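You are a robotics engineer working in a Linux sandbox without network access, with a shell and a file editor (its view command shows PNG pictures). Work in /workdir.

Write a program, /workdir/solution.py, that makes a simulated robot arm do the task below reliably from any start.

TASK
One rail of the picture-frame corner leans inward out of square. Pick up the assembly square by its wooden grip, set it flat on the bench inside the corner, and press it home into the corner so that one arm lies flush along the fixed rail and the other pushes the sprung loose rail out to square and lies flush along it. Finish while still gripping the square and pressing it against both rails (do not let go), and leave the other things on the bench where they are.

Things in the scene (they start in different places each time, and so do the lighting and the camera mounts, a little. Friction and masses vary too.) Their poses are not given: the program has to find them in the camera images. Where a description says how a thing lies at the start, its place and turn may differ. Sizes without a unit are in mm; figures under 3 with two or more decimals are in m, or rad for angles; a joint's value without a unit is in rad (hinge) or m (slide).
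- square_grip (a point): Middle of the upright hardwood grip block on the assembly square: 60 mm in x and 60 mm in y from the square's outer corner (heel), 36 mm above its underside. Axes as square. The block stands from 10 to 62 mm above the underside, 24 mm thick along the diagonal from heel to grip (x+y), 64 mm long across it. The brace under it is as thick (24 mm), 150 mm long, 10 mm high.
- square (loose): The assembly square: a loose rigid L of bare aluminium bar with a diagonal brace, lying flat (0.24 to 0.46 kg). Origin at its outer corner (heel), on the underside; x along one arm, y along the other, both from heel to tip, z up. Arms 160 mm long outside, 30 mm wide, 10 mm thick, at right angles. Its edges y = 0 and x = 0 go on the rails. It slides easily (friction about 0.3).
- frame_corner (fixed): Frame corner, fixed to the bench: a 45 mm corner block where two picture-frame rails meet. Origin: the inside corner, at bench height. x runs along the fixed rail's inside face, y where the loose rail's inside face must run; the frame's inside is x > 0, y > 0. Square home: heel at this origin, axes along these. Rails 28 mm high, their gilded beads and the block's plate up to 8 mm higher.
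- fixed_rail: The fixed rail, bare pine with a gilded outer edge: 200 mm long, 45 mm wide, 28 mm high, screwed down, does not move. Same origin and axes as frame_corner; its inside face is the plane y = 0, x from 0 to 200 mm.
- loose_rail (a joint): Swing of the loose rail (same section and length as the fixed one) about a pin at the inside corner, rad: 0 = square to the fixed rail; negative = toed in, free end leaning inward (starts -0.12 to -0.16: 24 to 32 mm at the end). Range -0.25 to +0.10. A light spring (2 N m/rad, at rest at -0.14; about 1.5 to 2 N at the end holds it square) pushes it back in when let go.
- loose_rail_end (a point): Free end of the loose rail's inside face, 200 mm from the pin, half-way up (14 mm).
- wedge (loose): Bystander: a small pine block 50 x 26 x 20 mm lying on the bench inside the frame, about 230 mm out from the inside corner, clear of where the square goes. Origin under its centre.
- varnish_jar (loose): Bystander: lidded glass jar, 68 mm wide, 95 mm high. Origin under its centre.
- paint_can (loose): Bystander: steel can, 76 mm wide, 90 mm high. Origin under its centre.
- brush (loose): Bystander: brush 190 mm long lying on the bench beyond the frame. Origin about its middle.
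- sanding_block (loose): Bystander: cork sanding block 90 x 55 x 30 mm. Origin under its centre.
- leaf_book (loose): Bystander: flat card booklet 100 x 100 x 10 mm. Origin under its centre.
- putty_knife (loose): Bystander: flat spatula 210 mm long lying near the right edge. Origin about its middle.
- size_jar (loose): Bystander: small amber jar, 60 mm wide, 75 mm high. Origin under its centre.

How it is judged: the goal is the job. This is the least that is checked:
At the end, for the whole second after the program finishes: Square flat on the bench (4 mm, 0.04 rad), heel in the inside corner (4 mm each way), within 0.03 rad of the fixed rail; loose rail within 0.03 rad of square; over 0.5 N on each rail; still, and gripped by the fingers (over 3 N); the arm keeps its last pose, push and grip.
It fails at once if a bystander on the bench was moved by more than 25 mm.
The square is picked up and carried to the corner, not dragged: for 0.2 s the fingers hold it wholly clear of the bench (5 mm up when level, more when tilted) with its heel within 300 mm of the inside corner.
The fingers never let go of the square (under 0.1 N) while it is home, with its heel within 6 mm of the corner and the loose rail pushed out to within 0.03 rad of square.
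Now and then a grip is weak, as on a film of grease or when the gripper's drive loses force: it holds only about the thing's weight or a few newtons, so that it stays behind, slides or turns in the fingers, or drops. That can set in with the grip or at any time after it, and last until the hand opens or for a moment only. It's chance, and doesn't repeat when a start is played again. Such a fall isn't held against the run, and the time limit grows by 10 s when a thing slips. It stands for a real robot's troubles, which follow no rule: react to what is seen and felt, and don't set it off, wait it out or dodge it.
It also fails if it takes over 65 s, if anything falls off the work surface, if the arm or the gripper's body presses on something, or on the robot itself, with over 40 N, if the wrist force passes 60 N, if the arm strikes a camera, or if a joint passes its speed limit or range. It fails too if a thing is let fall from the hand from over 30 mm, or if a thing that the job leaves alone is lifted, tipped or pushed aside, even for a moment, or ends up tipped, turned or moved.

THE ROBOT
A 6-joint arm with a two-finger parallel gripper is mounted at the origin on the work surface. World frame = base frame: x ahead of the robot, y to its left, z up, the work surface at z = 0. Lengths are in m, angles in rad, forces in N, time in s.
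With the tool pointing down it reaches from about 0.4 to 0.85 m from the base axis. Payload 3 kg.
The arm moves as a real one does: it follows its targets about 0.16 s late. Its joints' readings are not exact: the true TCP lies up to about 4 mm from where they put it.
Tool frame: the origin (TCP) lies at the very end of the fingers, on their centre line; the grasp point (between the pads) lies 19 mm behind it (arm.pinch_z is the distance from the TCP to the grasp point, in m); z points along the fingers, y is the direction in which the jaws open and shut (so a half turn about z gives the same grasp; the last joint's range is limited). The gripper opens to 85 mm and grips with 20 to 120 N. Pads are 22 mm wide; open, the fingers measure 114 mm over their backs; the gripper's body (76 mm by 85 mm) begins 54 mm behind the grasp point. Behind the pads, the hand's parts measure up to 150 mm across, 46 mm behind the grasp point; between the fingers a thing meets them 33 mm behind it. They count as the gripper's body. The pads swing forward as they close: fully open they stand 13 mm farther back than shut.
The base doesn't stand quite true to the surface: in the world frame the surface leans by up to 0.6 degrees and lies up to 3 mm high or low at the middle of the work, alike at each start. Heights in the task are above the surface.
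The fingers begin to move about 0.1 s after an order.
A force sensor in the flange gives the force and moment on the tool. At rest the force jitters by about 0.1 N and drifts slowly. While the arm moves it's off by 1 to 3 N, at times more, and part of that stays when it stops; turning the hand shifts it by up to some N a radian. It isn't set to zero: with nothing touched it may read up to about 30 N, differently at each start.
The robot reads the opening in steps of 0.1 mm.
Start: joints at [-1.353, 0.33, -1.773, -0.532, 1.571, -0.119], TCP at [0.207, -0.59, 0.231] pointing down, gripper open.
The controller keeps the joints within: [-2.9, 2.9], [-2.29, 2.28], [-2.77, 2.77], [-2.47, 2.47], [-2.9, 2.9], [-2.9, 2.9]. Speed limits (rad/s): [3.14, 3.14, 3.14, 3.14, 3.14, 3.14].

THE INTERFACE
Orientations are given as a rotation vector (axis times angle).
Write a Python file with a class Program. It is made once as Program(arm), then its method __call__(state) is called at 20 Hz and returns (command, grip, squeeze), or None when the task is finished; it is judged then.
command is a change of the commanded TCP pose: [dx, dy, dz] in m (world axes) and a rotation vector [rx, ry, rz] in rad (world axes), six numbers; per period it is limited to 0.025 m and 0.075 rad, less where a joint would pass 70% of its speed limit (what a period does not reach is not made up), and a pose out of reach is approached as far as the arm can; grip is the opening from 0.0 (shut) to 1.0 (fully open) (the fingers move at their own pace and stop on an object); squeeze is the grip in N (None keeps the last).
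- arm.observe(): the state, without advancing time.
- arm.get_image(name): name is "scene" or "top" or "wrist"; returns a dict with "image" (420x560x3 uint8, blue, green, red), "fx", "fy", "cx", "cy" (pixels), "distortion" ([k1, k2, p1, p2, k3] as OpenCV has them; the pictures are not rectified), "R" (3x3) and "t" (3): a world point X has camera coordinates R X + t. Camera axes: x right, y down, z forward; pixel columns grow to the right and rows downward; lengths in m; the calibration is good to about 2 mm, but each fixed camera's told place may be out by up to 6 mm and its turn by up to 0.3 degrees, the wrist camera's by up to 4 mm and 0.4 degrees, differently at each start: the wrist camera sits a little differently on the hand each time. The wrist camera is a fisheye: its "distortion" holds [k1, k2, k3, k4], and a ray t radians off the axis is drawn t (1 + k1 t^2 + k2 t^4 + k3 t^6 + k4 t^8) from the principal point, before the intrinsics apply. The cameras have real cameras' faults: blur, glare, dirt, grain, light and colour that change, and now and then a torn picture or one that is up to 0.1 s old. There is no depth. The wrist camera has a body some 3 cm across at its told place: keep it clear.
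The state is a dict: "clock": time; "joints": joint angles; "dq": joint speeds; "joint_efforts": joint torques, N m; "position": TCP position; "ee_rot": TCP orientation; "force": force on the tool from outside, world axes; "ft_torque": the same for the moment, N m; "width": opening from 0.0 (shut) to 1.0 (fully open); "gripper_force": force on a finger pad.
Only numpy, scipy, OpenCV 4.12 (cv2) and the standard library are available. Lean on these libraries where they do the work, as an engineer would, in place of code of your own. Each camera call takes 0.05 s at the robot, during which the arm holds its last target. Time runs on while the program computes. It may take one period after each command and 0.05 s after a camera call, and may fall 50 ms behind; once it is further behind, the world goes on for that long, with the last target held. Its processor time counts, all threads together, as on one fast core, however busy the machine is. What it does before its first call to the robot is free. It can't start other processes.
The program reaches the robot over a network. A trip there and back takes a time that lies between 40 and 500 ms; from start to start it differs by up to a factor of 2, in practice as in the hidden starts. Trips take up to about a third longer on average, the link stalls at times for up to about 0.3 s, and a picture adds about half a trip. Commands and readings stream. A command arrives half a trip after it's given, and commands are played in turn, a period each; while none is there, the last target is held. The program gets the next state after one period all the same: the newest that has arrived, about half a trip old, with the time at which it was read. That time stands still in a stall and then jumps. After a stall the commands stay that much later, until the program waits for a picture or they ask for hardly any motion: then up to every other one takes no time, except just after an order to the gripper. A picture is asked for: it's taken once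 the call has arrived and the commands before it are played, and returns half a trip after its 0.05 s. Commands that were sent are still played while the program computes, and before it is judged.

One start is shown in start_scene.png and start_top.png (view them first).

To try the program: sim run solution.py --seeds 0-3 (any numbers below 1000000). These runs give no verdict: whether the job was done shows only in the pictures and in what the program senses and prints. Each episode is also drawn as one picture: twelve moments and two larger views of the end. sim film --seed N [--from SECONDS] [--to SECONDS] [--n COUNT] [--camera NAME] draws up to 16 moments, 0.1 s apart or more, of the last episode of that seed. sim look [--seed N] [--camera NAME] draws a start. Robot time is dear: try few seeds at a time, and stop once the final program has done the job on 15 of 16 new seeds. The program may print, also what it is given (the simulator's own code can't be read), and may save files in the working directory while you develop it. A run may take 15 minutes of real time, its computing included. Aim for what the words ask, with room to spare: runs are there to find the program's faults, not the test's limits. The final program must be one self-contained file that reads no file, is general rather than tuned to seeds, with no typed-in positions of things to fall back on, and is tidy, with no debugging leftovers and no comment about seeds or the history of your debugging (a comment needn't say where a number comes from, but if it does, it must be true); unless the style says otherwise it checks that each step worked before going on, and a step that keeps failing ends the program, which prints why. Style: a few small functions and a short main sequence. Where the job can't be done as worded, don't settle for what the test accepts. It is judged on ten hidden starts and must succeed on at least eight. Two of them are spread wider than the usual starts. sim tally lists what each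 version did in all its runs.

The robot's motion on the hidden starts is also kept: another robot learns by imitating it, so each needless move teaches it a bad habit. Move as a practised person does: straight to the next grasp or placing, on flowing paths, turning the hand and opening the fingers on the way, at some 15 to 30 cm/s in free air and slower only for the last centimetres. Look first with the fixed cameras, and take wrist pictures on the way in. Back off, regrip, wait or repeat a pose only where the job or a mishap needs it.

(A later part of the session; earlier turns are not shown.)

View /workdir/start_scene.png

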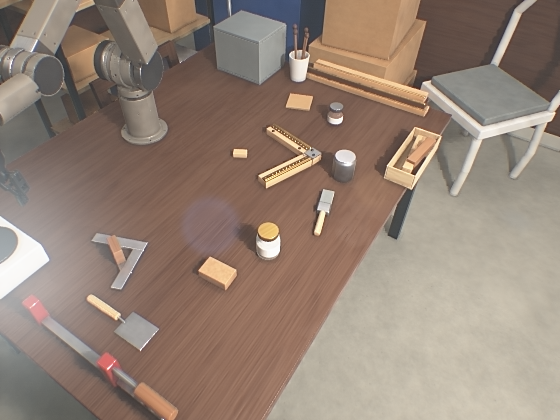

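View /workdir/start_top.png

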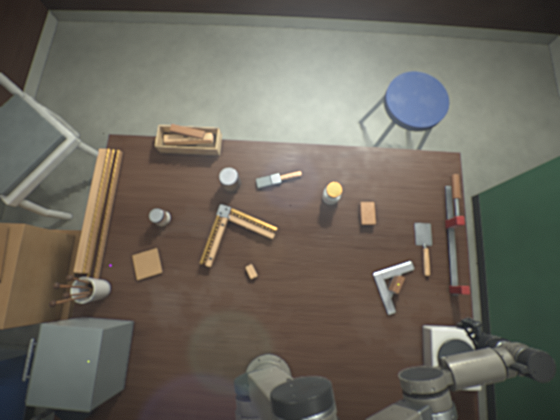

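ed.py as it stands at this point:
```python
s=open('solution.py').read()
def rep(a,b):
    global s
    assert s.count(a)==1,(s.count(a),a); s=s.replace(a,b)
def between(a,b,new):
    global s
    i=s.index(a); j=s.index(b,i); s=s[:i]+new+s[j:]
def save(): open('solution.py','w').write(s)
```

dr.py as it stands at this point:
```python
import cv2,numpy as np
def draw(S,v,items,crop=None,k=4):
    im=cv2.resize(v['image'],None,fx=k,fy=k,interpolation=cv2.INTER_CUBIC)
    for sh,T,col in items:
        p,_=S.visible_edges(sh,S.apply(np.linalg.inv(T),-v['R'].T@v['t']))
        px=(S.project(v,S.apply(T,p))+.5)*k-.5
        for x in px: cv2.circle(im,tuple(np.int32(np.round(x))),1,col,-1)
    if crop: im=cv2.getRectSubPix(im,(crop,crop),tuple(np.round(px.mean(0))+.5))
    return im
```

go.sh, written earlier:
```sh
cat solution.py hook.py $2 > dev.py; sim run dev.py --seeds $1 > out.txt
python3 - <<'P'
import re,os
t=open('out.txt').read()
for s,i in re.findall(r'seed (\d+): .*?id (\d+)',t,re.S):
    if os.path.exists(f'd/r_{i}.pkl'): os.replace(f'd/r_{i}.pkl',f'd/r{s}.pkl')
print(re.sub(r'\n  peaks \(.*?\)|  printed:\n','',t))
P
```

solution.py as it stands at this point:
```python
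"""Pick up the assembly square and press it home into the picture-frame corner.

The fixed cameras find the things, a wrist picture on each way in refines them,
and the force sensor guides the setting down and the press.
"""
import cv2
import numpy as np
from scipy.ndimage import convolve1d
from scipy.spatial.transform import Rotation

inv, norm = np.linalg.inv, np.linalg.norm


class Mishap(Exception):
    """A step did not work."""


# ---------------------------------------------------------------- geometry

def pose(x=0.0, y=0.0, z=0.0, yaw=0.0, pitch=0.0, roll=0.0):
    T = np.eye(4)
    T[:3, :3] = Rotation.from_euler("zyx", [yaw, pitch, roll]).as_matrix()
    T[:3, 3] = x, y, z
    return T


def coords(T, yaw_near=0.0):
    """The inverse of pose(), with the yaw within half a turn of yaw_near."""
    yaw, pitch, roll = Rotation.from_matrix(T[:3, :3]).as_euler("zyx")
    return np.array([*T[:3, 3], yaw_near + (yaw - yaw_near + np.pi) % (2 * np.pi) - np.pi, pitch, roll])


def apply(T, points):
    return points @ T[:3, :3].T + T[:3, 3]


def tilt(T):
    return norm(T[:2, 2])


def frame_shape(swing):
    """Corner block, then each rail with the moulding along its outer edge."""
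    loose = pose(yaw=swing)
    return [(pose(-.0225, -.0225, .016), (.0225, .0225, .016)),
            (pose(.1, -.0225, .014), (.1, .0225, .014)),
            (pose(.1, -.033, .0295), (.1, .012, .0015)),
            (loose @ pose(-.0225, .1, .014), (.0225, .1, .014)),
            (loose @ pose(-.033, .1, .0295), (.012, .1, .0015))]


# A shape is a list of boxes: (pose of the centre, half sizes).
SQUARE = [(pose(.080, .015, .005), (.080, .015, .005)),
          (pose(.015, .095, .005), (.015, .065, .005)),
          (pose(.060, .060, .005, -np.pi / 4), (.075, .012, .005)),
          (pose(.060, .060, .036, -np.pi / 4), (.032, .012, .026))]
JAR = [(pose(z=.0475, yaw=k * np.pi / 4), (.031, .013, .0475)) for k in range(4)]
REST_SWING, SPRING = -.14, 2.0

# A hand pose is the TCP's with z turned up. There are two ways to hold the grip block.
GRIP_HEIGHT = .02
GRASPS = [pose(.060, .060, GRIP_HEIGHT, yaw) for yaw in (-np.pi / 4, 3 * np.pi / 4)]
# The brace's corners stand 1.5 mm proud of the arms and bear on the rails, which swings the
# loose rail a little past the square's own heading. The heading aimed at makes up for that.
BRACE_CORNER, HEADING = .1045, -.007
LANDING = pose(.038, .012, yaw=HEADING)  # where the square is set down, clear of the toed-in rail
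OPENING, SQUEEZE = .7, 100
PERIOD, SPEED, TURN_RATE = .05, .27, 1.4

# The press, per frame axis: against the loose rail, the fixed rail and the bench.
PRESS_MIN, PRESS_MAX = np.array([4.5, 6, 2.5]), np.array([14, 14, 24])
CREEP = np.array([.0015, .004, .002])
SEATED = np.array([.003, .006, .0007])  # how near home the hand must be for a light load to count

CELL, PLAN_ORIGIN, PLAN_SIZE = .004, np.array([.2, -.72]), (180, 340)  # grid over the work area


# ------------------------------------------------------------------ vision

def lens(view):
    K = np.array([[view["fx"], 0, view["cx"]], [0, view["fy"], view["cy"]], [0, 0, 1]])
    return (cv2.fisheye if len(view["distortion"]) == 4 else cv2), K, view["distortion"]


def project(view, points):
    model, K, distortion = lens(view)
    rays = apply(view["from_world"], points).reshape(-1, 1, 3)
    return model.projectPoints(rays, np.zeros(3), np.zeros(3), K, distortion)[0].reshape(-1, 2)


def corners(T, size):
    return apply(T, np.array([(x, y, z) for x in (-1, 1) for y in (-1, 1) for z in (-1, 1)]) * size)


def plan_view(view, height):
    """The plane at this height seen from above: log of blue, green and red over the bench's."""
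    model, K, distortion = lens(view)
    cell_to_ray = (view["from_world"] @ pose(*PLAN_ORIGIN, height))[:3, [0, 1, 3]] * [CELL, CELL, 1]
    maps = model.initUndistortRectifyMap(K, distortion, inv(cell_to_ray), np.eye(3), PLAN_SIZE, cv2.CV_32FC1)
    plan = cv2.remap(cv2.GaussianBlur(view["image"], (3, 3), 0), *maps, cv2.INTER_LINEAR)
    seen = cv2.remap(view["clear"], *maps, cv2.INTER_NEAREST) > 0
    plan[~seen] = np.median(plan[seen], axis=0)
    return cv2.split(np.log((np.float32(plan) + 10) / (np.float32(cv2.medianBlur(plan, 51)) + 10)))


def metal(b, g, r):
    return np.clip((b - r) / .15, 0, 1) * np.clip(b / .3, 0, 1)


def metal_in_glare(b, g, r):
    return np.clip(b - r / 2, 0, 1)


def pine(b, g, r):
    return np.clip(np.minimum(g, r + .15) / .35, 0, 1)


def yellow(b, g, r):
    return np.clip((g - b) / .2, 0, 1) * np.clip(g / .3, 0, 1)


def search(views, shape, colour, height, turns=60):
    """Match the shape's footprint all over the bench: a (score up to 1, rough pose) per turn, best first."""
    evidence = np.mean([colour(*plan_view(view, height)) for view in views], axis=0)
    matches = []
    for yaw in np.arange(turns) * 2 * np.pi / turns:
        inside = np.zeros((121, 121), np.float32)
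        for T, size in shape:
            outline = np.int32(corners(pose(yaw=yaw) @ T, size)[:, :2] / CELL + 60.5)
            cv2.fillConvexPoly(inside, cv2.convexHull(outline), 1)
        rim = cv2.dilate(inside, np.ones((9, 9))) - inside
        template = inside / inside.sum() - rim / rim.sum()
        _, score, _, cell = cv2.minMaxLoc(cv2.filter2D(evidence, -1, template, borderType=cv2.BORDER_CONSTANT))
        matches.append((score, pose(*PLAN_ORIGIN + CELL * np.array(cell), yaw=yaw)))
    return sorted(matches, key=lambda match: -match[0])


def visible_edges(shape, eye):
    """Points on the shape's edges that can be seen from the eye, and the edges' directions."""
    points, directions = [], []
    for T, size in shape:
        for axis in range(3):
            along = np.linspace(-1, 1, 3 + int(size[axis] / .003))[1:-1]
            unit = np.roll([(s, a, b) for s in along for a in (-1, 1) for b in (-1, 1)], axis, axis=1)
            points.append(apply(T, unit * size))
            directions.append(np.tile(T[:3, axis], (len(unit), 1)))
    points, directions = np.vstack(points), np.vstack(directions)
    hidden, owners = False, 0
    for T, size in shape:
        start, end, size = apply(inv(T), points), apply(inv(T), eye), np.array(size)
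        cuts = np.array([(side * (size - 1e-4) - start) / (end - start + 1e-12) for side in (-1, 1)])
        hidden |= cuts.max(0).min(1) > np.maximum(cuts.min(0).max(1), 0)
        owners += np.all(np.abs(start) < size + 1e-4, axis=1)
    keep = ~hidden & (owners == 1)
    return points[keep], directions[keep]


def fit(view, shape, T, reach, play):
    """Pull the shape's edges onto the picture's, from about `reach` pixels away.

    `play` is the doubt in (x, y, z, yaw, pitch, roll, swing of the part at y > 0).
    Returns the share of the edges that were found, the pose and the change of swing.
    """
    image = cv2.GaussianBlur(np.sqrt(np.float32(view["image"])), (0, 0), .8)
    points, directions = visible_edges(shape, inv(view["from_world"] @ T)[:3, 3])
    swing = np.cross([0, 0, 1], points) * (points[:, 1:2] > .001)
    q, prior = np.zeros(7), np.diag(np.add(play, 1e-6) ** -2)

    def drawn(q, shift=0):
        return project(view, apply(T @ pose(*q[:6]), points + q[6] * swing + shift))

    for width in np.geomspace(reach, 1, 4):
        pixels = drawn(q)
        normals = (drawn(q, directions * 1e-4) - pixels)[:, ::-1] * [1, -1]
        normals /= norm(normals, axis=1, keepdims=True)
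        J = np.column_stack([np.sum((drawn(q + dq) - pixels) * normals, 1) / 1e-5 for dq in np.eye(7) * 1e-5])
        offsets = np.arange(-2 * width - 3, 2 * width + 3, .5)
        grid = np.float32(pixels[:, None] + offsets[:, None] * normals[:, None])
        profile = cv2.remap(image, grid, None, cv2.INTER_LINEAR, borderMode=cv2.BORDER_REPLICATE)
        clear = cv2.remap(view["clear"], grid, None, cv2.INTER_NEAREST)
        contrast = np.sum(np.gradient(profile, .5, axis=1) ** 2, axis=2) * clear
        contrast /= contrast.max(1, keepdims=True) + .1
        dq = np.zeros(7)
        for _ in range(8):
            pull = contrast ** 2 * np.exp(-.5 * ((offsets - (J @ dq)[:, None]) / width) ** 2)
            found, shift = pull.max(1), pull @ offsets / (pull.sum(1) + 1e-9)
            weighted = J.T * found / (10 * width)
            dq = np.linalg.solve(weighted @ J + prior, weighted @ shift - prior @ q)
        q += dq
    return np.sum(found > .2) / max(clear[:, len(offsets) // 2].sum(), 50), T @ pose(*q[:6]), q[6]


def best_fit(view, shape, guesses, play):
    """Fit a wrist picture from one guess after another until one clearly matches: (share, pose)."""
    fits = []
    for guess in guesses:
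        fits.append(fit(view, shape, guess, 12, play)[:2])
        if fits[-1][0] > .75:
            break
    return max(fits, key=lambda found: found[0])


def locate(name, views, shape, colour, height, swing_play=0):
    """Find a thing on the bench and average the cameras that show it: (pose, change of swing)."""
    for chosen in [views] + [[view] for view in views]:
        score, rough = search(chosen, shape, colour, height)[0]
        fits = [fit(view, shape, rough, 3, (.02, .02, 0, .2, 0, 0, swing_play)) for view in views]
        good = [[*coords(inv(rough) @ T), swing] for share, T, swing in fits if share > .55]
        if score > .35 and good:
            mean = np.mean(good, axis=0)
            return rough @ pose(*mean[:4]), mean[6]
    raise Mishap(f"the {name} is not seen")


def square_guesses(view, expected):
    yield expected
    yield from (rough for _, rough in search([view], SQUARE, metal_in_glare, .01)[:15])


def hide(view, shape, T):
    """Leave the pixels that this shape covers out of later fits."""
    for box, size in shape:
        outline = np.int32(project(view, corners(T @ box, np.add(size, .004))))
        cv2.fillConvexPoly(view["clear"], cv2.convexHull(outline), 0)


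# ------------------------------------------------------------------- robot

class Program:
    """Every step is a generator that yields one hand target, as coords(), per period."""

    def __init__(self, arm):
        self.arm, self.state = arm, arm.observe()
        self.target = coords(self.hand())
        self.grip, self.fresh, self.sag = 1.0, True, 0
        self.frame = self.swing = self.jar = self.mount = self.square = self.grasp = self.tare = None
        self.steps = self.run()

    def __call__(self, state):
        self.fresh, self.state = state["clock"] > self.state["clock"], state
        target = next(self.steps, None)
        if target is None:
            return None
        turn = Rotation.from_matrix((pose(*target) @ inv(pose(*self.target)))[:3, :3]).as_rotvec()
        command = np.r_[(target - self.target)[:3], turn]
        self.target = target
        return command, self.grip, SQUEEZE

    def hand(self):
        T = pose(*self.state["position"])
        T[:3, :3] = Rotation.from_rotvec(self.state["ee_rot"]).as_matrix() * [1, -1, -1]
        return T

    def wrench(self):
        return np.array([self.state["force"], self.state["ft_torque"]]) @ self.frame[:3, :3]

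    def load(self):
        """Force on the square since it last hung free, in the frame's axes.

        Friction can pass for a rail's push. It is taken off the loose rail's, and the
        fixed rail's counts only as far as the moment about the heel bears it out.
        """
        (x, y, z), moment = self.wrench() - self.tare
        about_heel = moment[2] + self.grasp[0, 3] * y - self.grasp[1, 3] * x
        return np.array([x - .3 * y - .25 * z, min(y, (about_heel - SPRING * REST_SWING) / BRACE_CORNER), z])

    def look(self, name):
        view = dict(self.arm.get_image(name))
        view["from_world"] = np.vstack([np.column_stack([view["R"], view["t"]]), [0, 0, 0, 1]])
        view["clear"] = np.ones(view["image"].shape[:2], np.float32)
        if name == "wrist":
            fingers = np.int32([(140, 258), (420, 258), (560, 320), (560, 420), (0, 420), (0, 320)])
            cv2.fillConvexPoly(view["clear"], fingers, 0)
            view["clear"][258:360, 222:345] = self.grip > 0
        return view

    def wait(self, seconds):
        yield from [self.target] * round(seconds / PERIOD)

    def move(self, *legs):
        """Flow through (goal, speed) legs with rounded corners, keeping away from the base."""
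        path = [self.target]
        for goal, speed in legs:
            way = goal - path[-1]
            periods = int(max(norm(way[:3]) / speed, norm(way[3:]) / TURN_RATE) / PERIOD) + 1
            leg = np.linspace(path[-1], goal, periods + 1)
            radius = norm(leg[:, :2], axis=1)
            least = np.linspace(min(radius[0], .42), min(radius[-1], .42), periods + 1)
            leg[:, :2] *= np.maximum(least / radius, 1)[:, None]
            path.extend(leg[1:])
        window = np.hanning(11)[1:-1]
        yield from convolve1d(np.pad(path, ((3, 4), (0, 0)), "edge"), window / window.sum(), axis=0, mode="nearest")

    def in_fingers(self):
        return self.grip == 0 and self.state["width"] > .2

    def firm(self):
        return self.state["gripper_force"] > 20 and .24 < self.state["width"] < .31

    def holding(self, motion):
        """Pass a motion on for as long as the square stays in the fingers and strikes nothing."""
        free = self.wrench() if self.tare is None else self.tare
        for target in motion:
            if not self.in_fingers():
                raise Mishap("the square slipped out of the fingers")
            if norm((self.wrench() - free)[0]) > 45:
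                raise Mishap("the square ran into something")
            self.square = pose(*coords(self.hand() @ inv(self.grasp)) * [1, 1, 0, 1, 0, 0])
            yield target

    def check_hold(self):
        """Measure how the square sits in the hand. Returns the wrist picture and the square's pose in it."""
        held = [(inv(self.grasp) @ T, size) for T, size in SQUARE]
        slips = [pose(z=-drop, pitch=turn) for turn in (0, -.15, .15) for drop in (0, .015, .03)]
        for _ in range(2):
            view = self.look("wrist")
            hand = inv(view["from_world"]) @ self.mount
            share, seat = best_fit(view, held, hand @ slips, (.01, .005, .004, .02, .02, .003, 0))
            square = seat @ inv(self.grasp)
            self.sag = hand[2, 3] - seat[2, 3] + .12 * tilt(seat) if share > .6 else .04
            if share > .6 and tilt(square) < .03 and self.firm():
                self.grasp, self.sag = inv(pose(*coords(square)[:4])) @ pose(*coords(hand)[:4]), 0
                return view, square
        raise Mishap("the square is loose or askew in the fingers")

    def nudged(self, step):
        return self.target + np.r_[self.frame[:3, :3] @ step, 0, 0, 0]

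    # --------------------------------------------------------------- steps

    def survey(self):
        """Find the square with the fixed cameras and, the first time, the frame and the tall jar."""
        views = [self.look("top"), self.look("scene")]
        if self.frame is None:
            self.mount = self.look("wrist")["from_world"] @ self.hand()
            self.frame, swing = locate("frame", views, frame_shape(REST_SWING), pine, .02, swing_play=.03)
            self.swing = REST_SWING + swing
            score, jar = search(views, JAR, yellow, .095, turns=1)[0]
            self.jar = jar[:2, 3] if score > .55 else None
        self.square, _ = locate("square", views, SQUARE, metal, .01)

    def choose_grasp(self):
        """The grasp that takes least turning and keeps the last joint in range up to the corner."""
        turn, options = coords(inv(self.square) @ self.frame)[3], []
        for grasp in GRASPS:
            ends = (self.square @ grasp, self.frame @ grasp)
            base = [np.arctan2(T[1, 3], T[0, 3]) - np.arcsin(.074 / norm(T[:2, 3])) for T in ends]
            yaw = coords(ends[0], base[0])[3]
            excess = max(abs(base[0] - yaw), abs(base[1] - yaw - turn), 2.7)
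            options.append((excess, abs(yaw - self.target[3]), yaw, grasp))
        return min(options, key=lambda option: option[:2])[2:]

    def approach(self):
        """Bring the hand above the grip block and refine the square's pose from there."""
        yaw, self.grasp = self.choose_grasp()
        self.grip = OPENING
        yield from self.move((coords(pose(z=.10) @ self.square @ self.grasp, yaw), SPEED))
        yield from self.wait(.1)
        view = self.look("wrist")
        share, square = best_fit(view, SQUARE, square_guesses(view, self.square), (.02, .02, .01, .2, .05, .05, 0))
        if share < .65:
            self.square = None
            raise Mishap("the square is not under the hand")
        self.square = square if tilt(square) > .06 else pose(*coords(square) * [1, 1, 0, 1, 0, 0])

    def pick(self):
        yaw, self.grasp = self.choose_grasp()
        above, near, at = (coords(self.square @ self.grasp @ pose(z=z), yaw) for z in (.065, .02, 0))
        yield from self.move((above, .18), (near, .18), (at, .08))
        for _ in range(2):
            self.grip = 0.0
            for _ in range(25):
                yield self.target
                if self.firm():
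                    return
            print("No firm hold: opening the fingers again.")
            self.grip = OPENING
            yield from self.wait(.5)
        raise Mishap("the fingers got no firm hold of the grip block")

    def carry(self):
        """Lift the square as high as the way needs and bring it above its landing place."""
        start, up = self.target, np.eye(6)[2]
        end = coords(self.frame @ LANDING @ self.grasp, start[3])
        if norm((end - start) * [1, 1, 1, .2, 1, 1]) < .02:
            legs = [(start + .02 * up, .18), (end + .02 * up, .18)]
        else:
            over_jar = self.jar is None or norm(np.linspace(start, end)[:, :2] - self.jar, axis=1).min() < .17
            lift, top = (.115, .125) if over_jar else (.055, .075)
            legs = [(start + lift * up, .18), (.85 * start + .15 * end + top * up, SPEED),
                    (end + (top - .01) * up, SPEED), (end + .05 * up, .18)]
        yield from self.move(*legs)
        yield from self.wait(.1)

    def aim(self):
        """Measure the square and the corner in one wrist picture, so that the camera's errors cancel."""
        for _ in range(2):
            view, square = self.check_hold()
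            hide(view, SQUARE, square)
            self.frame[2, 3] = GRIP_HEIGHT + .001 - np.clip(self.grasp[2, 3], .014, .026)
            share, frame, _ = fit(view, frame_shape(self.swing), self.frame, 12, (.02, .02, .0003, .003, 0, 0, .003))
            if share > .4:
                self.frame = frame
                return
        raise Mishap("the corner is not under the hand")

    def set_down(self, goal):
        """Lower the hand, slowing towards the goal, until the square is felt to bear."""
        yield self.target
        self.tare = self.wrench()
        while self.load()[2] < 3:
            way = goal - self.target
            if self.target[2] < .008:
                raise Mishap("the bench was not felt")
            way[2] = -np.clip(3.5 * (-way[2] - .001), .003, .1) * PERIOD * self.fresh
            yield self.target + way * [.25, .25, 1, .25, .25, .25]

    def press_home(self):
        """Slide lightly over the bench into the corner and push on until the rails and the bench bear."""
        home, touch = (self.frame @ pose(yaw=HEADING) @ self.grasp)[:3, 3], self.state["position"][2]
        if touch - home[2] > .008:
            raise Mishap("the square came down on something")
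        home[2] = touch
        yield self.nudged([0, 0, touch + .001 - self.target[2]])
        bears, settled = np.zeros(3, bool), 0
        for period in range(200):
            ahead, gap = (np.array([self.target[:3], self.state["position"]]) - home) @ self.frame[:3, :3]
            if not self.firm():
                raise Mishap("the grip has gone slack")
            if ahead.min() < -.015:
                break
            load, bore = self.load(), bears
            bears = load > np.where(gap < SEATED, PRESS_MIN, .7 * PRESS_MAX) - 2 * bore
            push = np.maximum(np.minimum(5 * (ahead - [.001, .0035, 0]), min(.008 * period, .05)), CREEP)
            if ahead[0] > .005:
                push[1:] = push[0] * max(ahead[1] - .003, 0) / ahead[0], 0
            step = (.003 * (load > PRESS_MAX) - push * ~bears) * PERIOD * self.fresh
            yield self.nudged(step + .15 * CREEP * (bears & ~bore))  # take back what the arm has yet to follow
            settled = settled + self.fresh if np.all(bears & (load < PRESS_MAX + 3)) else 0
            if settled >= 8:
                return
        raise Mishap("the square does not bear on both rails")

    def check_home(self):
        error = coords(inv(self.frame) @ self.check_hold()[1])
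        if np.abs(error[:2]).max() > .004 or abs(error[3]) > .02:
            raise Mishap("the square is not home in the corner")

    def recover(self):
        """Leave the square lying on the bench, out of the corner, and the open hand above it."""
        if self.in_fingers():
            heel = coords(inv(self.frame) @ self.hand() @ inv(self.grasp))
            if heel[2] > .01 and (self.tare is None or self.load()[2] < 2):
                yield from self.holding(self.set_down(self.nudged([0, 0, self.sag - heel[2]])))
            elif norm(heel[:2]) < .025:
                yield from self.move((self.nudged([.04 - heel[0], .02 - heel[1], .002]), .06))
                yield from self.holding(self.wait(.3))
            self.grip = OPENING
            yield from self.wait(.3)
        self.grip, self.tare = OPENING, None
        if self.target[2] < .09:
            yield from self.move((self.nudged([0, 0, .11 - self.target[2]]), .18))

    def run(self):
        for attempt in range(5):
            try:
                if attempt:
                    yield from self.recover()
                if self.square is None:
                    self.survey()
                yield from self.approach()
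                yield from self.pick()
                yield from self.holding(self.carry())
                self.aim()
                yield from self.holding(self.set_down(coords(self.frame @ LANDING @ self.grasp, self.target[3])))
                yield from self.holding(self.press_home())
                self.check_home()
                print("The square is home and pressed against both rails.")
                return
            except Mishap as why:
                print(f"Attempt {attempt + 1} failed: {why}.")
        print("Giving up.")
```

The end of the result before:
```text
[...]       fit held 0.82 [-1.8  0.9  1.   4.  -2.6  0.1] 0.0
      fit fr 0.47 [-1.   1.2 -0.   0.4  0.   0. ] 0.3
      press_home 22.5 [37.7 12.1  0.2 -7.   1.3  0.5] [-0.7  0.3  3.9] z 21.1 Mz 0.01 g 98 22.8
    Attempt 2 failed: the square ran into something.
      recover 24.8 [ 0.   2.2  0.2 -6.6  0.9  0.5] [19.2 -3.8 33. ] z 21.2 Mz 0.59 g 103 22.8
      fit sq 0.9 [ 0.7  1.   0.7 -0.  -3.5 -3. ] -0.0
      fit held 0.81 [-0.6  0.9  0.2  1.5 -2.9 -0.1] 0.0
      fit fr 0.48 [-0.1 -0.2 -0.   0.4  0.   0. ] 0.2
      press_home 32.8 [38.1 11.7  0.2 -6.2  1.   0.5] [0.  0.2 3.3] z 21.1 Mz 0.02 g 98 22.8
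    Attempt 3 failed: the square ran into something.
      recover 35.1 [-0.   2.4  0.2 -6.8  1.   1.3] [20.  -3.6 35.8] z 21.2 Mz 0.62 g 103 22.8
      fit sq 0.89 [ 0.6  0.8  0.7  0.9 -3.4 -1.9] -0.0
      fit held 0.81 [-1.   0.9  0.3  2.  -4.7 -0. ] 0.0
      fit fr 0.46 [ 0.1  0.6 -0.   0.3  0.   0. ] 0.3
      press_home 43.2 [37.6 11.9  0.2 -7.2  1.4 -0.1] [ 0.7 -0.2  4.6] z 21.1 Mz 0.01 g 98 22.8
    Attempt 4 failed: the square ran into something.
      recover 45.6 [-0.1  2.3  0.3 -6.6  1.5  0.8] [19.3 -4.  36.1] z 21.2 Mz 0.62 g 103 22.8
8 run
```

```bash
cd /workdir; cat > e5.py <<'E'
from ed import *
between("# The brace's corners",'OPENING, SQ','''# The brace's corners, this far along the arms, stand 1.5 mm proud and bear on the rails: the loose
# rail is square just before the heel meets it. HOME's heading allows for the pads' give under load.
BRACE_CORNER = .1045
HOME = pose(.001, .002, yaw=-.005)
LANDING = pose(.037, .010) @ HOME  # where the square is set down, clear of the toed-in rail
''')
between('PRESS_MIN, PRESS_MAX =','CELL,','''PRESS_MIN, PRESS_MAX = np.array([5, 5.5, 2.5]), np.array([10, 14, 18])
CREEP = np.array([.0015, .003, .001])
SEATED = np.array([.002, .004, .0007])  # how near home the hand must be for a light load to count

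''')
between('        while self.load()[2] < 3:','            way[2] = -np','''        while self.load()[2] < 3 and self.target[2] > min(goal[2], GRIP_HEIGHT) - .008:
            way = goal - self.target
''')
between('        home, touch =','        raise Mishap("the square does not bear','''        home, touch = (self.frame @ HOME @ self.grasp)[:3, 3], self.state["position"][2]
        if abs(touch - home[2]) > .005:
            raise Mishap("the square did not come down on the bench")
        home[2] = touch
        yield self.nudged([0, 0, touch + .001 - self.target[2]])
        sent, bears, settled = [self.target[:3]] * LAG, np.zeros(3, bool), 0
        for period in range(200):
            places = np.array([self.target[:3], np.mean(sent[-LAG:], axis=0), self.state["position"]])
            ordered, followed, gap = (places - home) @ self.frame[:3, :3]
            if not self.firm():
                raise Mishap("the grip has gone slack")
            if ordered.min() < -.015:
                break
            load = self.load()
            bears = load > np.where(gap < SEATED, PRESS_MIN, .8 * PRESS_MAX) - 1.5 * bears
            bears[0] |= gap[0] < .0005  # the sprung rail gives way, so this push ends by position
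            coming = gap + ordered - followed  # the gap once the arm has caught up
            push = np.array([np.clip(2 * coming[0], 0, CREEP[0]), CREEP[1], max(coming[2], CREEP[2])])
            if ordered[0] > .0015:
                push = min(5 * (ordered[0] - .001), .008 * period, .05) * ordered * [1, 1, 0] / ordered[0]
            relief = np.clip((load - PRESS_MAX) * .001, 0, .006)
            yield self.nudged((relief - push * ~bears) * PERIOD * self.fresh)
            sent.append(self.target[:3])
            settled = settled + self.fresh if np.all(bears & (load < PRESS_MAX + 4)) else 0
            if settled >= 8:
                return
''')
rep('PERIOD, SPEED, TURN_RATE = .05, .27, 1.4\n','PERIOD, SPEED, TURN_RATE = .05, .27, 1.4\nLAG = 16  # the arm is read at about the mean of this many last targets\n')
rep('''                yield from self.move((self.nudged([.04 - heel[0], .02 - heel[1], .002]), .06))''','''                yield self.nudged([.002, .002, .002])
                yield from self.move((self.nudged([.038 - heel[0], .018 - heel[1], 0]), .06))''')
save()
E
python3 e5.py; bash go.sh 0-7 | grep -v "drawn\|fit"
```

```text
seed 0: ran (14.69 s, 0.45 s of it while the program computed): {'wrist_N': 13.92, 'joint_speed': 0.37}
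    id 512440 swing -0.13686012902377911
      press_home 10.0 [38.  12.3  0.9 -5.1  0.8  1.1] [-0.2  0.5  3.2] z 21.9 Mz -0.01 g 98 22.8
    The square is home and pressed against both rails.
      end 13.0 [ 1.8  1.2  0.1 -0.9  0.6  2.3] [1.6 9.6 5.5] z 22.2 Mz 0.44 g 99 22.8
seed 1: ran (15.1 s, 0.48 s of it while the program computed): {'wrist_N': 10.49, 'joint_speed': 0.21}
    id 198153 swing -0.14856100258020616
      press_home 10.6 [37.9 12.1  0.3 -5.1 -0.1 -1.2] [-0.6 -0.9  3.3] z 21.3 Mz -0.02 g 98 22.8
    The square is home and pressed against both rails.
      end 13.5 [ 1.5  2.1 -0.5 -4.4 -0.4  0.6] [0.5 8.8 4.2] z 21.5 Mz 0.4 g 99 22.8
seed 2: ran (15.94 s, 0.46 s of it while the program computed): {'wrist_N': 15.75, 'joint_speed': 0.29}
    id 917652 swing -0.14163947472722177
      press_home 10.5 [37.8 12.2 -0.7 -5.1 -0.3 -1.3] [ 0.2 -0.4  3.1] z 20.2 Mz -0.04 g 98 22.8
    The square is home and pressed against both rails.
      end 14.3 [ 0.9  1.9 -2.7 -4.7  0.4  3.3] [-3.4 10.8 12.2] z 20.5 Mz 0.29 g 100 22.8
seed 3: ran (15.92 s, 0.47 s of it while the program computed): {'wrist_N': 12.09, 'joint_speed': 0.56}
    id 519889 swing -0.15151332392629915
      press_home 11.2 [37.6 12.4  0.4 -5.1  2.1  1.3] [0.5 0.5 8.8] z 21.3 Mz 0.05 g 99 22.8
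    The square is home and pressed against both rails.
      end 14.4 [ 1.8  3.3  0.4 -3.   0.8  3.1] [3.2 7.7 6.4] z 21.8 Mz 0.41 g 101 22.8
seed 4: ran (16.01 s, 0.48 s of it while the program computed): {'wrist_N': 24.41, 'joint_speed': 0.32}
    id 296897 swing -0.1423451763808256
      press_home 11.4 [37.8 12.1  0.7 -5.  -0.3 -1.4] [ 0.5 -0.3  3.1] z 21.6 Mz 0.01 g 98 22.8
    The square is home and pressed against both rails.
      end 14.3 [ 0.5  2.1 -1.4 -1.7 -1.5 -0.4] [ 7.9  8.2 14.1] z 21.8 Mz 0.7 g 100 22.8
seed 5: ran (16.4 s, 0.47 s of it while the program computed): {'wrist_N': 18.59, 'joint_speed': 0.2}
    id 270888 swing -0.14923825661833165
      press_home 11.6 [37.8 12.1  0.2 -5.1 -0.3 -1.3] [ 0.2 -0.2  3.5] z 21.1 Mz -0.07 g 98 22.8
    The square is home and pressed against both rails.
      end 14.7 [-0.3  1.2 -0.2 -4.1 -0.6 -0.7] [ 2.8  8.9 10.1] z 21.3 Mz 0.37 g 100 22.8
seed 6: ran (15.64 s, 0.45 s of it while the program computed): {'wrist_N': 20.32, 'joint_speed': 0.21}
    id 371601 swing -0.14389434783884128
      press_home 10.6 [37.7 12.2 -0.1 -5.   1.6  0.9] [-0.2  0.3  6.5] z 20.8 Mz 0.01 g 99 22.8
    The square is home and pressed against both rails.
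      end 14.0 [ 1.5  1.1 -0.7  1.2  2.3  2.3] [ 3.5 10.3 10.1] z 21.1 Mz 0.49 g 100 22.8
seed 7: ran (15.12 s, 0.44 s of it while the program computed): {'wrist_N': 11.35, 'joint_speed': 0.29}
    id 810722 swing -0.14859353682206777
      press_home 10.6 [37.7 12.1 -0.4 -5.1  1.2  0.5] [-0.8 -0.1  4.1] z 20.6 Mz 0.02 g 99 22.8
    The square is home and pressed against both rails.
      end 13.5 [ 1.9  2.1 -0.2  0.2  1.1  3.5] [-0.4  7.9  9. ] z 21.0 Mz 0.28 g 99 22.8
8 run
```

```bash
cd /workdir; cat >> hook.py <<'E'
    def check_home(s):
        try: super().check_home()
        finally:
            sh,T,_,_,r=s.pics[-1]['fits'][-1]; sq=r[1]@sh[0][0]@inv(SQUARE[0][0])
            print('  SEEN square',coords(inv(s.frame)@sq)*1e3)
        o=[]
        for v0,n in zip(s.pics[:2],('top','scene')):
            F=[f[4][1] for f in v0['fits'] if len(f[0])==5][-1]; v=_P.look(s,n)
            o.append(_fit(v,frame_shape(0),F,2,(0,0,0,0,0,0,.05))[2]*1e3)
        print('  SEEN rail (top, scene)',np.array(o))
E
cat > inj.py <<'E'
_Q=Program
class Program(_Q):
    n=0
    def __call__(s,st):
        r=super().__call__(st)
        if r is None: return r
        if s.tag=='carry' and s.n==0:
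            if not hasattr(s,'d0'): s.d0=norm(s.log[-1][4][:2])-40; s.fr=[1.1,.8,.55,.35,.2,.08][s.id%6]
            if norm(s.log[-1][4][:2])-40<s.fr*s.d0: s.n=1; print('  INJECT',s.fr,st['clock'],s.log[-1][4])
        if 0<s.n<8: s.n+=1; return r[0],.36,r[2]
        return r
E
bash go.sh 10-15 inj.py | grep -v "fit held\|fit fr"
```

```text
seed 10: ran (20.82 s, 0.61 s of it while the program computed): {'wrist_N': 12.85, 'joint_speed': 0.28}
    id 603848 swing -0.1396101979258349
      fit sq 0.91 [ 3.5  2.5 -2.1 14.4  7.3  0.8] 0.0
      INJECT 0.55 7.1167 [ 90.7 283.4  72.9 273.3   0.5   0.1]
    Attempt 1 failed: the square slipped out of the fingers.
      recover 8.0 [43.5 67.5 70.5 45.5  8.3 -2.3] [0. 0. 0.] z 89.8 Mz -0.49 g 0 16.1
      fit sq 0.25 [ -5.4  -1.2   2.7  35.4   3.6 -13.5] 0.0
      fit sq 0.79 [  -1.3   -0.2   -1.9   -4.4 -111.9   22.8] 0.0
      press_home 15.7 [37.7 12.2  1.9 -5.1  1.5  0.8] [ 0.8 -0.4  3.4] z 22.9 Mz -0.07 g 98 22.8
      SEEN square [ 0.8  2.5  2.  -3.8 -3.5 -1.8]
      SEEN rail (top, scene) [14.9 -9.9]
    The square is home and pressed against both rails.
      end 18.5 [ 0.8  2.5  1.9 -3.9  0.1  1.8] [2.3 7.5 5. ] z 23.0 Mz 0.3 g 99 22.8
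seed 11: ran (21.26 s, 1.05 s of it while the program computed): {'wrist_N': 14.34, 'joint_speed': 0.49}
    id 175361 swing -0.15292525341749297
      fit sq 0.91 [ 5.4  3.6 -1.7 -3.  -5.3  5.1] 0.0
      INJECT 0.08 8.375 [ 27.6  63.  119.1 201.6   2.4  -1.9]
    Attempt 1 failed: the square is loose or askew in the fingers.
      recover 8.9 [31.1 13.6 73.3 -6.2  8.1 -4.7] [0. 0. 0.] z 92.6 Mz -0.03 g 0 30.6
    Attempt 2 failed: the square slipped out of the fingers.
      fit sq 0.9 [ -0.7   7.8  -1.9 -33.5  -2.3   7.9] -0.0
      press_home 15.7 [37.7 12.3  0.8 -5.   1.4  1.3] [-1.   0.1  3.6] z 21.8 Mz -0.0 g 98 22.8
      SEEN square [ 1.5 -1.1 -0.  -3.2  7.9  6.7]
      SEEN rail (top, scene) [-11.8 -27.9]
    The square is home and pressed against both rails.
      end 19.2 [ 1.5 -1.   0.  -3.2  2.4  1.2] [-1.5 10.9  7.3] z 21.9 Mz 0.35 g 99 22.8
seed 12: ran (21.46 s, 0.68 s of it while the program computed): {'wrist_N': 17.64, 'joint_speed': 0.52}
    id 289408 swing -0.14531664754556753
      fit sq 0.85 [ 2.3 -5.5  3.5 -4.4  7.3  7.9] 0.0
      INJECT 0.2 7.7167 [ 51.9 138.7  67.6 619.   -5.4  -0.2]
    Attempt 1 failed: the square is loose or askew in the fingers.
      recover 8.4 [39.8 21.8 53.2 12.  -9.4  3.5] [0. 0. 0.] z 74.0 Mz 0.34 g 0 23.5
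    Attempt 2 failed: the square slipped out of the fingers.
      fit sq 0.42 [ 1.9 -2.8 -2.4 17.1  4.6  2.8] 0.0
      fit sq 0.84 [ 4.3 -4.3  2.7 64.6 -2.5  2.8] 0.0
      press_home 16.3 [38.  12.2 -0.9 -5.1  0.6  0.5] [-0.1  0.4  3.5] z 20.1 Mz -0.02 g 98 22.8
      SEEN square [ 1.7  2.2  0.1 -2.4  8.   9.9]
      SEEN rail (top, scene) [-4.5 -8.6]
    The square is home and pressed against both rails.
      end 19.5 [ 1.7  2.3  0.  -2.5 -0.3  1.6] [ 1.9 13.2  5.5] z 20.5 Mz 0.66 g 99 22.8
seed 13: ran (22.22 s, 0.6 s of it while the program computed): {'wrist_N': 22.61, 'joint_speed': 0.52}
    id 137443 swing -0.1519939528771642
      fit sq 0.89 [ 5.1 -4.8  1.  10.8 -3.9  5.5] 0.0
      INJECT 0.8 6.9667 [ 108.1  511.7   71.  1950.3   -8.7   -5.8]
    Attempt 1 failed: the square slipped out of the fingers.
      recover 7.8 [  87.1  271.1   68.6 1136.9   -8.4   -2.4] [0. 0. 0.] z 88.1 Mz -0.45 g 0 14.9
      fit sq 0.17 [   3.    17.     0.1 -126.2   -0.6    9.1] -0.0
      fit sq 0.9 [ -0.8  -0.8   1.5  -8.6 -19.3  11.8] 0.0
      press_home 16.6 [38.4 12.   0.5 -5.1  0.7  1.1] [0.1 1.1 4.7] z 21.5 Mz 0.04 g 98 22.8
      SEEN square [-0.3  1.7  1.3 -4.8 12.  12.6]
      SEEN rail (top, scene) [1.5 1. ]
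    The square is home and pressed against both rails.
      end 20.0 [-0.3  1.7  1.3 -4.8  0.8  1.5] [ 5.   8.2 14.6] z 21.6 Mz 0.52 g 100 22.8
seed 14: ran (20.86 s, 0.65 s of it while the program computed): {'wrist_N': 13.43, 'joint_speed': 0.55}
    id 415999 swing -0.14187224579605603
      fit sq 0.86 [-4.7 -3.  -0.1  2.3  6.4  8.7] 0.0
      INJECT 0.8 6.0167 [  183.3   632.4    74.  -1686.     -2.2    -1. ]
    Attempt 1 failed: the square slipped out of the fingers.
      recover 6.8 [   97.1   394.1    71.4 -1027.1    -0.7     1.1] [0. 0. 0.] z 91.5 Mz 0.06 g 0 8.6
      fit sq 0.24 [-2.3 -2.  -3.7  4.8 31.7 -4. ] -0.0
      fit sq 0.96 [ 0.8 -1.9  0.9  6.4  3.4  2.8] 0.0
      press_home 15.7 [37.8 12.3  0.7 -5.   1.4  1.2] [-0.2 -0.3  4.1] z 21.7 Mz -0.03 g 98 22.8
      SEEN square [ 0.8  1.8  1.6 -8.3  3.4  5.4]
      SEEN rail (top, scene) [ -4.9 -10.1]
    The square is home and pressed against both rails.
      end 18.8 [ 0.8  1.9  1.5 -8.2  0.9  2.8] [3.  8.9 1.9] z 22.1 Mz 0.41 g 99 22.8
seed 15: ran (22.07 s, 0.67 s of it while the program computed): {'wrist_N': 17.83, 'joint_speed': 0.26}
    id 517375 swing -0.14283427770290577
      fit sq 0.92 [-3.4  0.1  1.7  2.5 -2.7 -6. ] -0.0
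      INJECT 0.8 7.3583 [-103.   415.2  121.1 -568.9   -9.3   -1.6]
    Attempt 1 failed: the square slipped out of the fingers.
      fit sq 0.2 [ -2.4  -2.2  -1.3 -57.   -3.8  12.4] -0.0
      fit sq 0.84 [ 1.4 -2.4  0.6 28.4  6.3  8.5] -0.0
      press_home 17.1 [37.8 12.2 -0.1 -5.   1.2  0.9] [-0.   0.3  4.1] z 20.9 Mz -0.02 g 98 22.8
      SEEN square [ 0.7  2.1  0.3 -5.   6.7  7.5]
      SEEN rail (top, scene) [-8.2 -1.8]
    The square is home and pressed against both rails.
      end 19.8 [ 0.7  2.1  0.2 -4.9  0.7  1.6] [ 2.5 10.2  9.5] z 21.1 Mz 0.53 g 99 22.8
seed 10 drawn, picture: /workdir/pics/film_49_10.png
seed 11 drawn, picture: /workdir/pics/film_49_11.png
seed 12 drawn, picture: /workdir/pics/film_49_12.png
seed 13 drawn, picture: /workdir/pics/film_49_13.png
seed 14 drawn, picture: /workdir/pics/film_49_14.png
seed 15 drawn, picture: /workdir/pics/film_49_15.png
6 run
```

```bash
cd /workdir; cat > t7.py <<'E'
import sys,pickle,solution as S
from solution import *
from dr import draw
np.set_printoptions(precision=1,suppress=True,linewidth=200)
o=[]
for i in sys.argv[1:]:
    L,P=pickle.load(open(f'd/r{i}.pkl','rb')); v=P[-1]
    sh,T,_,_,r=v['fits'][-1]; sq=r[1]@sh[0][0]@inv(SQUARE[0][0])
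    va,f=[(p,f) for p in P for f in p.get('fits',[]) if len(f[0])==5][-1]; F=f[4][1]
    hide(v,SQUARE,sq); out=[]
    for d in((0,0),(.004,0),(-.004,.003),(0,-.004)):
        G=F@pose(*d);G[2,3]=apply(sq,np.array([.06,.06,0]))[2]
        s,F2,sw=fit(v,frame_shape(0),G,8,(.02,.02,.0003,.003,0,0,.02));out+=[coords(inv(F2)@sq)[:2]*1e3]
    eye=inv(v['from_world']@F)[:2,3]
    print(i,'loose' if eye[1]>eye[0] else 'fixed','aim',coords(inv(F)@sq)[:4]*1e3,'refit',round(s,2),*out,'yaw',round(coords(inv(F2)@sq)[3]*1e3,1),'rail',round(sw*1e3,1))
    o.append(np.hstack([draw(S,va,[(f[0],F,(255,0,0))],k=2),draw(S,v,[(frame_shape(0),F2,(255,0,0))],k=2)]))
cv2.imwrite('a.png',np.vstack(o[:2]))
E
python3 t7.py 11 1 0 2 3 4 5 6 7 10 12 13 14 15
```

View /workdir/a.png

```text
11 loose aim [ 1.5 -1.1 -0.  -3.2] refit 0.66 [ 0.7 -1. ] [ 1.9 -1. ] [ 1.9 -1. ] [ 0.5 -1. ] yaw -3.1 rail -0.7
1 fixed aim [ 1.5  2.  -0.4 -4.4] refit 0.5 [2.  1.9] [2.  1.9] [2.  1.9] [2.  1.9] yaw -4.4 rail -0.2
0 loose aim [ 1.8  1.1  0.2 -1. ] refit 0.69 [-0.3  0.1] [-0.3  0.1] [-0.3  0.1] [-0.3  0.1] yaw -0.8 rail -6.2
2 fixed aim [ 0.9  1.8 -2.5 -4.8] refit 0.66 [2.  1.7] [2.  1.7] [2.  1.7] [2.  1.7] yaw -5.4 rail 0.1
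3 loose aim [ 1.8  3.2  0.5 -3. ] refit 0.61 [1.5 2. ] [1.5 2. ] [1.7 1.9] [1.6 2. ] yaw -3.0 rail 1.9
4 fixed aim [ 0.5  2.1 -1.3 -1.7] refit 0.71 [1.1 1.8] [1.1 1.8] [1.1 1.8] [1.1 1.9] yaw -2.5 rail 0.0
5 fixed aim [-0.3  1.2 -0.2 -4. ] refit 0.62 [-0.1 -0.4] [-0.1 -0.4] [-0.1 -0.4] [-0.1 -0.3] yaw -3.7 rail -0.0
6 loose aim [ 1.6  1.1 -0.7  1.1] refit 0.56 [1.8 0.8] [1.8 0.8] [1.8 0.9] [1.8 0.8] yaw 1.1 rail 2.4
7 loose aim [ 1.9  2.1 -0.1  0.2] refit 0.78 [0.3 1.4] [0.3 1.3] [0.3 1.3] [0.3 1.4] yaw 0.1 rail 2.2
10 loose aim [ 0.8  2.5  2.  -3.8] refit 0.91 [-1.6 -0.2] [-1.7 -0.2] [-1.6 -0.2] [-1.6 -0.1] yaw -3.8 rail -0.8
12 loose aim [ 1.7  2.2  0.1 -2.4] refit 0.87 [-1.1  1.5] [-1.1  1.5] [-1.2  1.4] [-1.1  1.5] yaw -2.5 rail 1.1
13 loose aim [-0.3  1.7  1.3 -4.8] refit 0.86 [-1.3  0.6] [-1.3  0.6] [-1.3  0.7] [-1.3  0.7] yaw -4.7 rail -0.6
14 loose aim [ 0.8  1.8  1.6 -8.3] refit 0.94 [-1.2 -0.1] [-1.2 -0.1] [-1.2 -0.1] [-1.2 -0.1] yaw -8.1 rail -6.8
15 loose aim [ 0.7  2.1  0.3 -5. ] refit 0.97 [-0.6  1.5] [-0.6  1.5] [-0.6  1.5] [-0.6  1.5] yaw -5.0 rail -0.4
```

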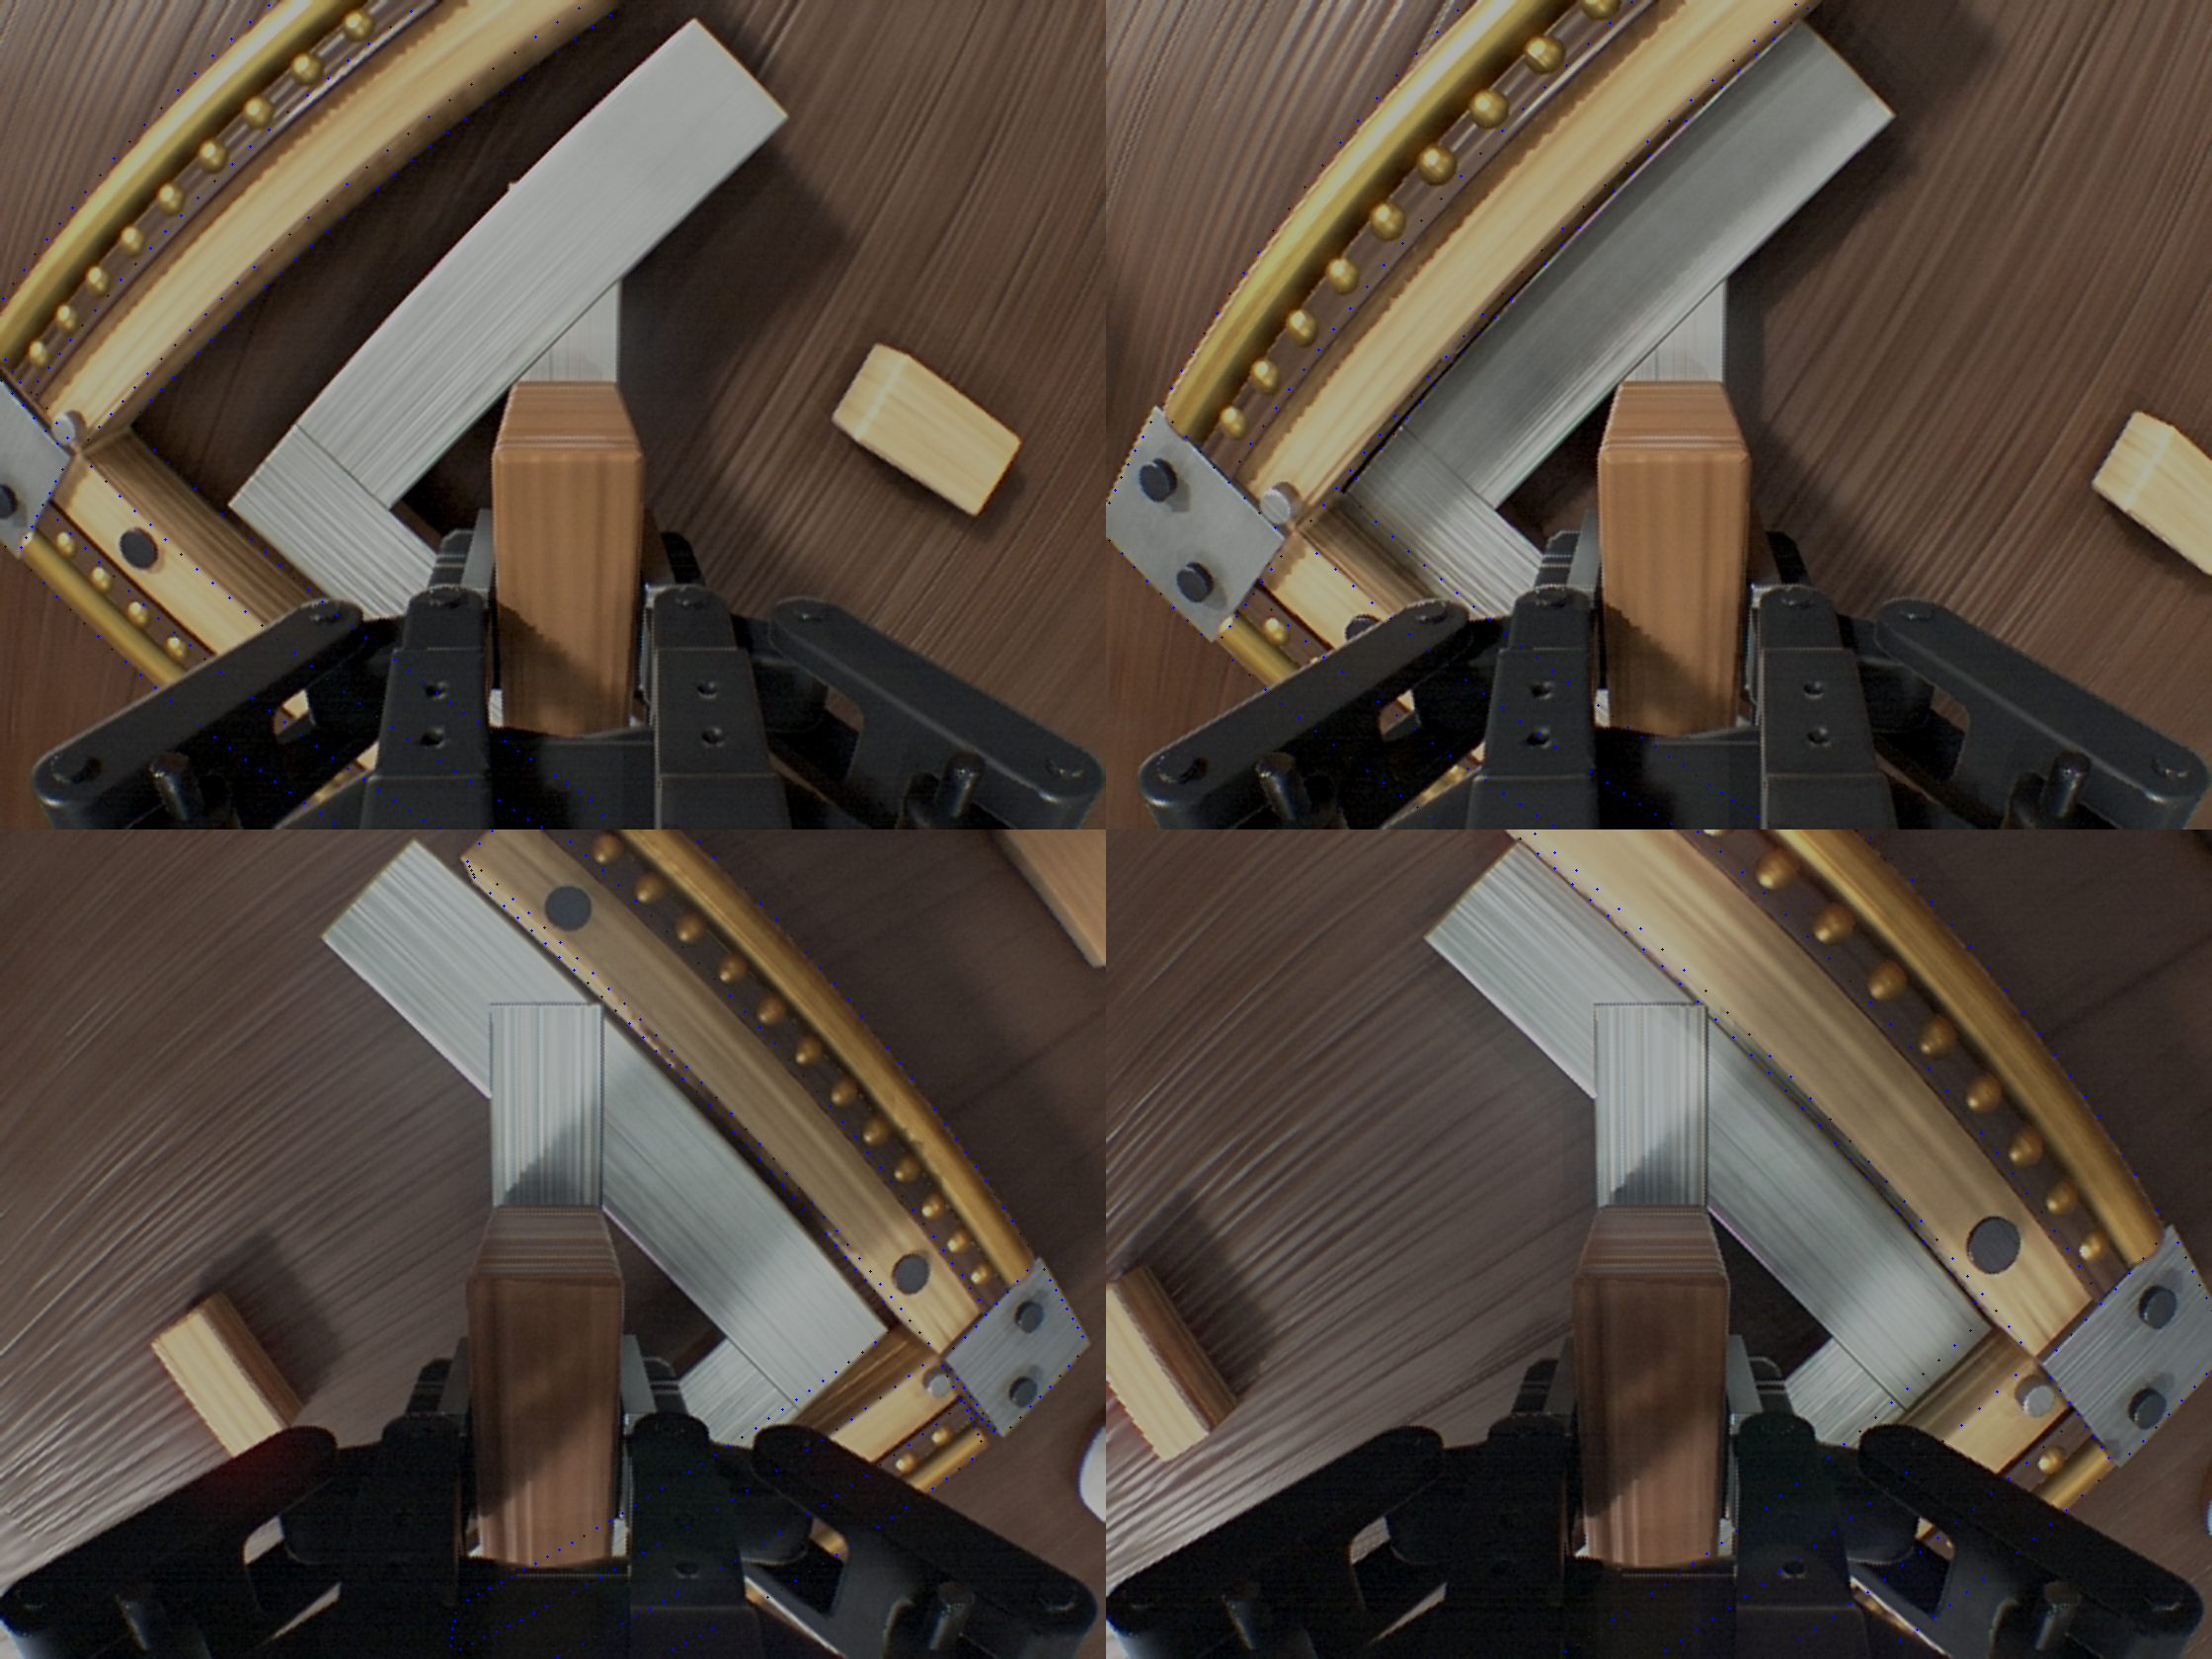

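```bash
cd /workdir; cat > t8.py <<'E'
import pickle
src=open('solution.py').read().replace('np.sum(found > .2)','np.sum(found)');exec(src)
np.set_printoptions(precision=1,suppress=True,linewidth=200);cv2.setNumThreads(1)
D=[]
for i in (11,1,0,2,3,4,5,6,7,10,12,13,14,15):
    L,P=pickle.load(open(f'd/r{i}.pkl','rb'))
    sh,T,_,_,r=P[-1]['fits'][-1]; sq=r[1]@sh[0][0]@inv(SQUARE[0][0])
    va,f=[(p,f) for p in P for f in p.get('fits',[]) if len(f[0])==5][-1]
    D.append((va,coords(f[0][3][0])[3],f[1],sq))
def box(x0,x1,y0,y1,z0,z1): return pose((x0+x1)/2e3,(y0+y1)/2e3,(z0+z1)/2e3),((x1-x0)/2e3,(y1-y0)/2e3,(z1-z0)/2e3)
def shape(p,sw):
    a,b,h,pi,po,ph=p;R=lambda B:(pose(yaw=sw)@B[0],B[1])
    return [box(-po,-pi,-po,-pi,0,ph),box(0,200,-b,0,0,28),box(0,200,-b,-a,28,h),R(box(-b,0,0,200,0,28)),R(box(-b,-a,0,200,28,h))]
def ev(p,show=0):
    r=[fit(v,shape(p,sw),T,12,(.02,.02,.0003,.003,0,0,.003)) for v,sw,T,_ in D]
    if show:
        e=np.array([coords(inv(x[1])@d[3]) for x,d in zip(r,D)])*1e3;y=e[:,1]+.1045*e[:,3]-1.5
        print(p,np.mean([x[0] for x in r]),'\n yerr',y,y.mean(),y.std(),'\n x',e[:,0])
    return np.mean([x[0] for x in r])
p=np.array([21,45,31,0,45,32.]);b=ev(p,1)
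for st in(1,1,1,.5,.5):
    for k in range(6):
        for s in(st,-st):
            q=p.copy();q[k]+=s;c=ev(q)
            if c>b:p,b=q,c;break
ev(p,1)
E
OPENBLAS_NUM_THREADS=1 python3 t8.py
```

```text
[21. 45. 31.  0. 45. 32.] 0.4801198216604536 
 yerr [-2.9  0.1 -0.4 -0.2  1.4  0.4 -0.7 -0.3  0.6  0.6  0.5 -0.3 -0.5  0.1] -0.12998192227593533 0.9452877292832566 
 x [ 1.5  1.5  1.8  0.9  1.8  0.5 -0.3  1.6  1.9  0.8  1.7 -0.3  0.8  0.7]
[24.  44.  31.   0.  46.  31.5] 0.5581953608267578 
 yerr [-2.6  0.3 -0.3  0.   1.2  0.6 -0.2 -0.3  0.2  0.4  0.7 -0.3 -0.5 -0. ] -0.05532327740999037 0.8493188169139142 
 x [ 1.4  1.6  2.3  1.   2.   0.3 -0.3  1.7  2.4  1.   2.6 -0.1  1.   0.9]
```

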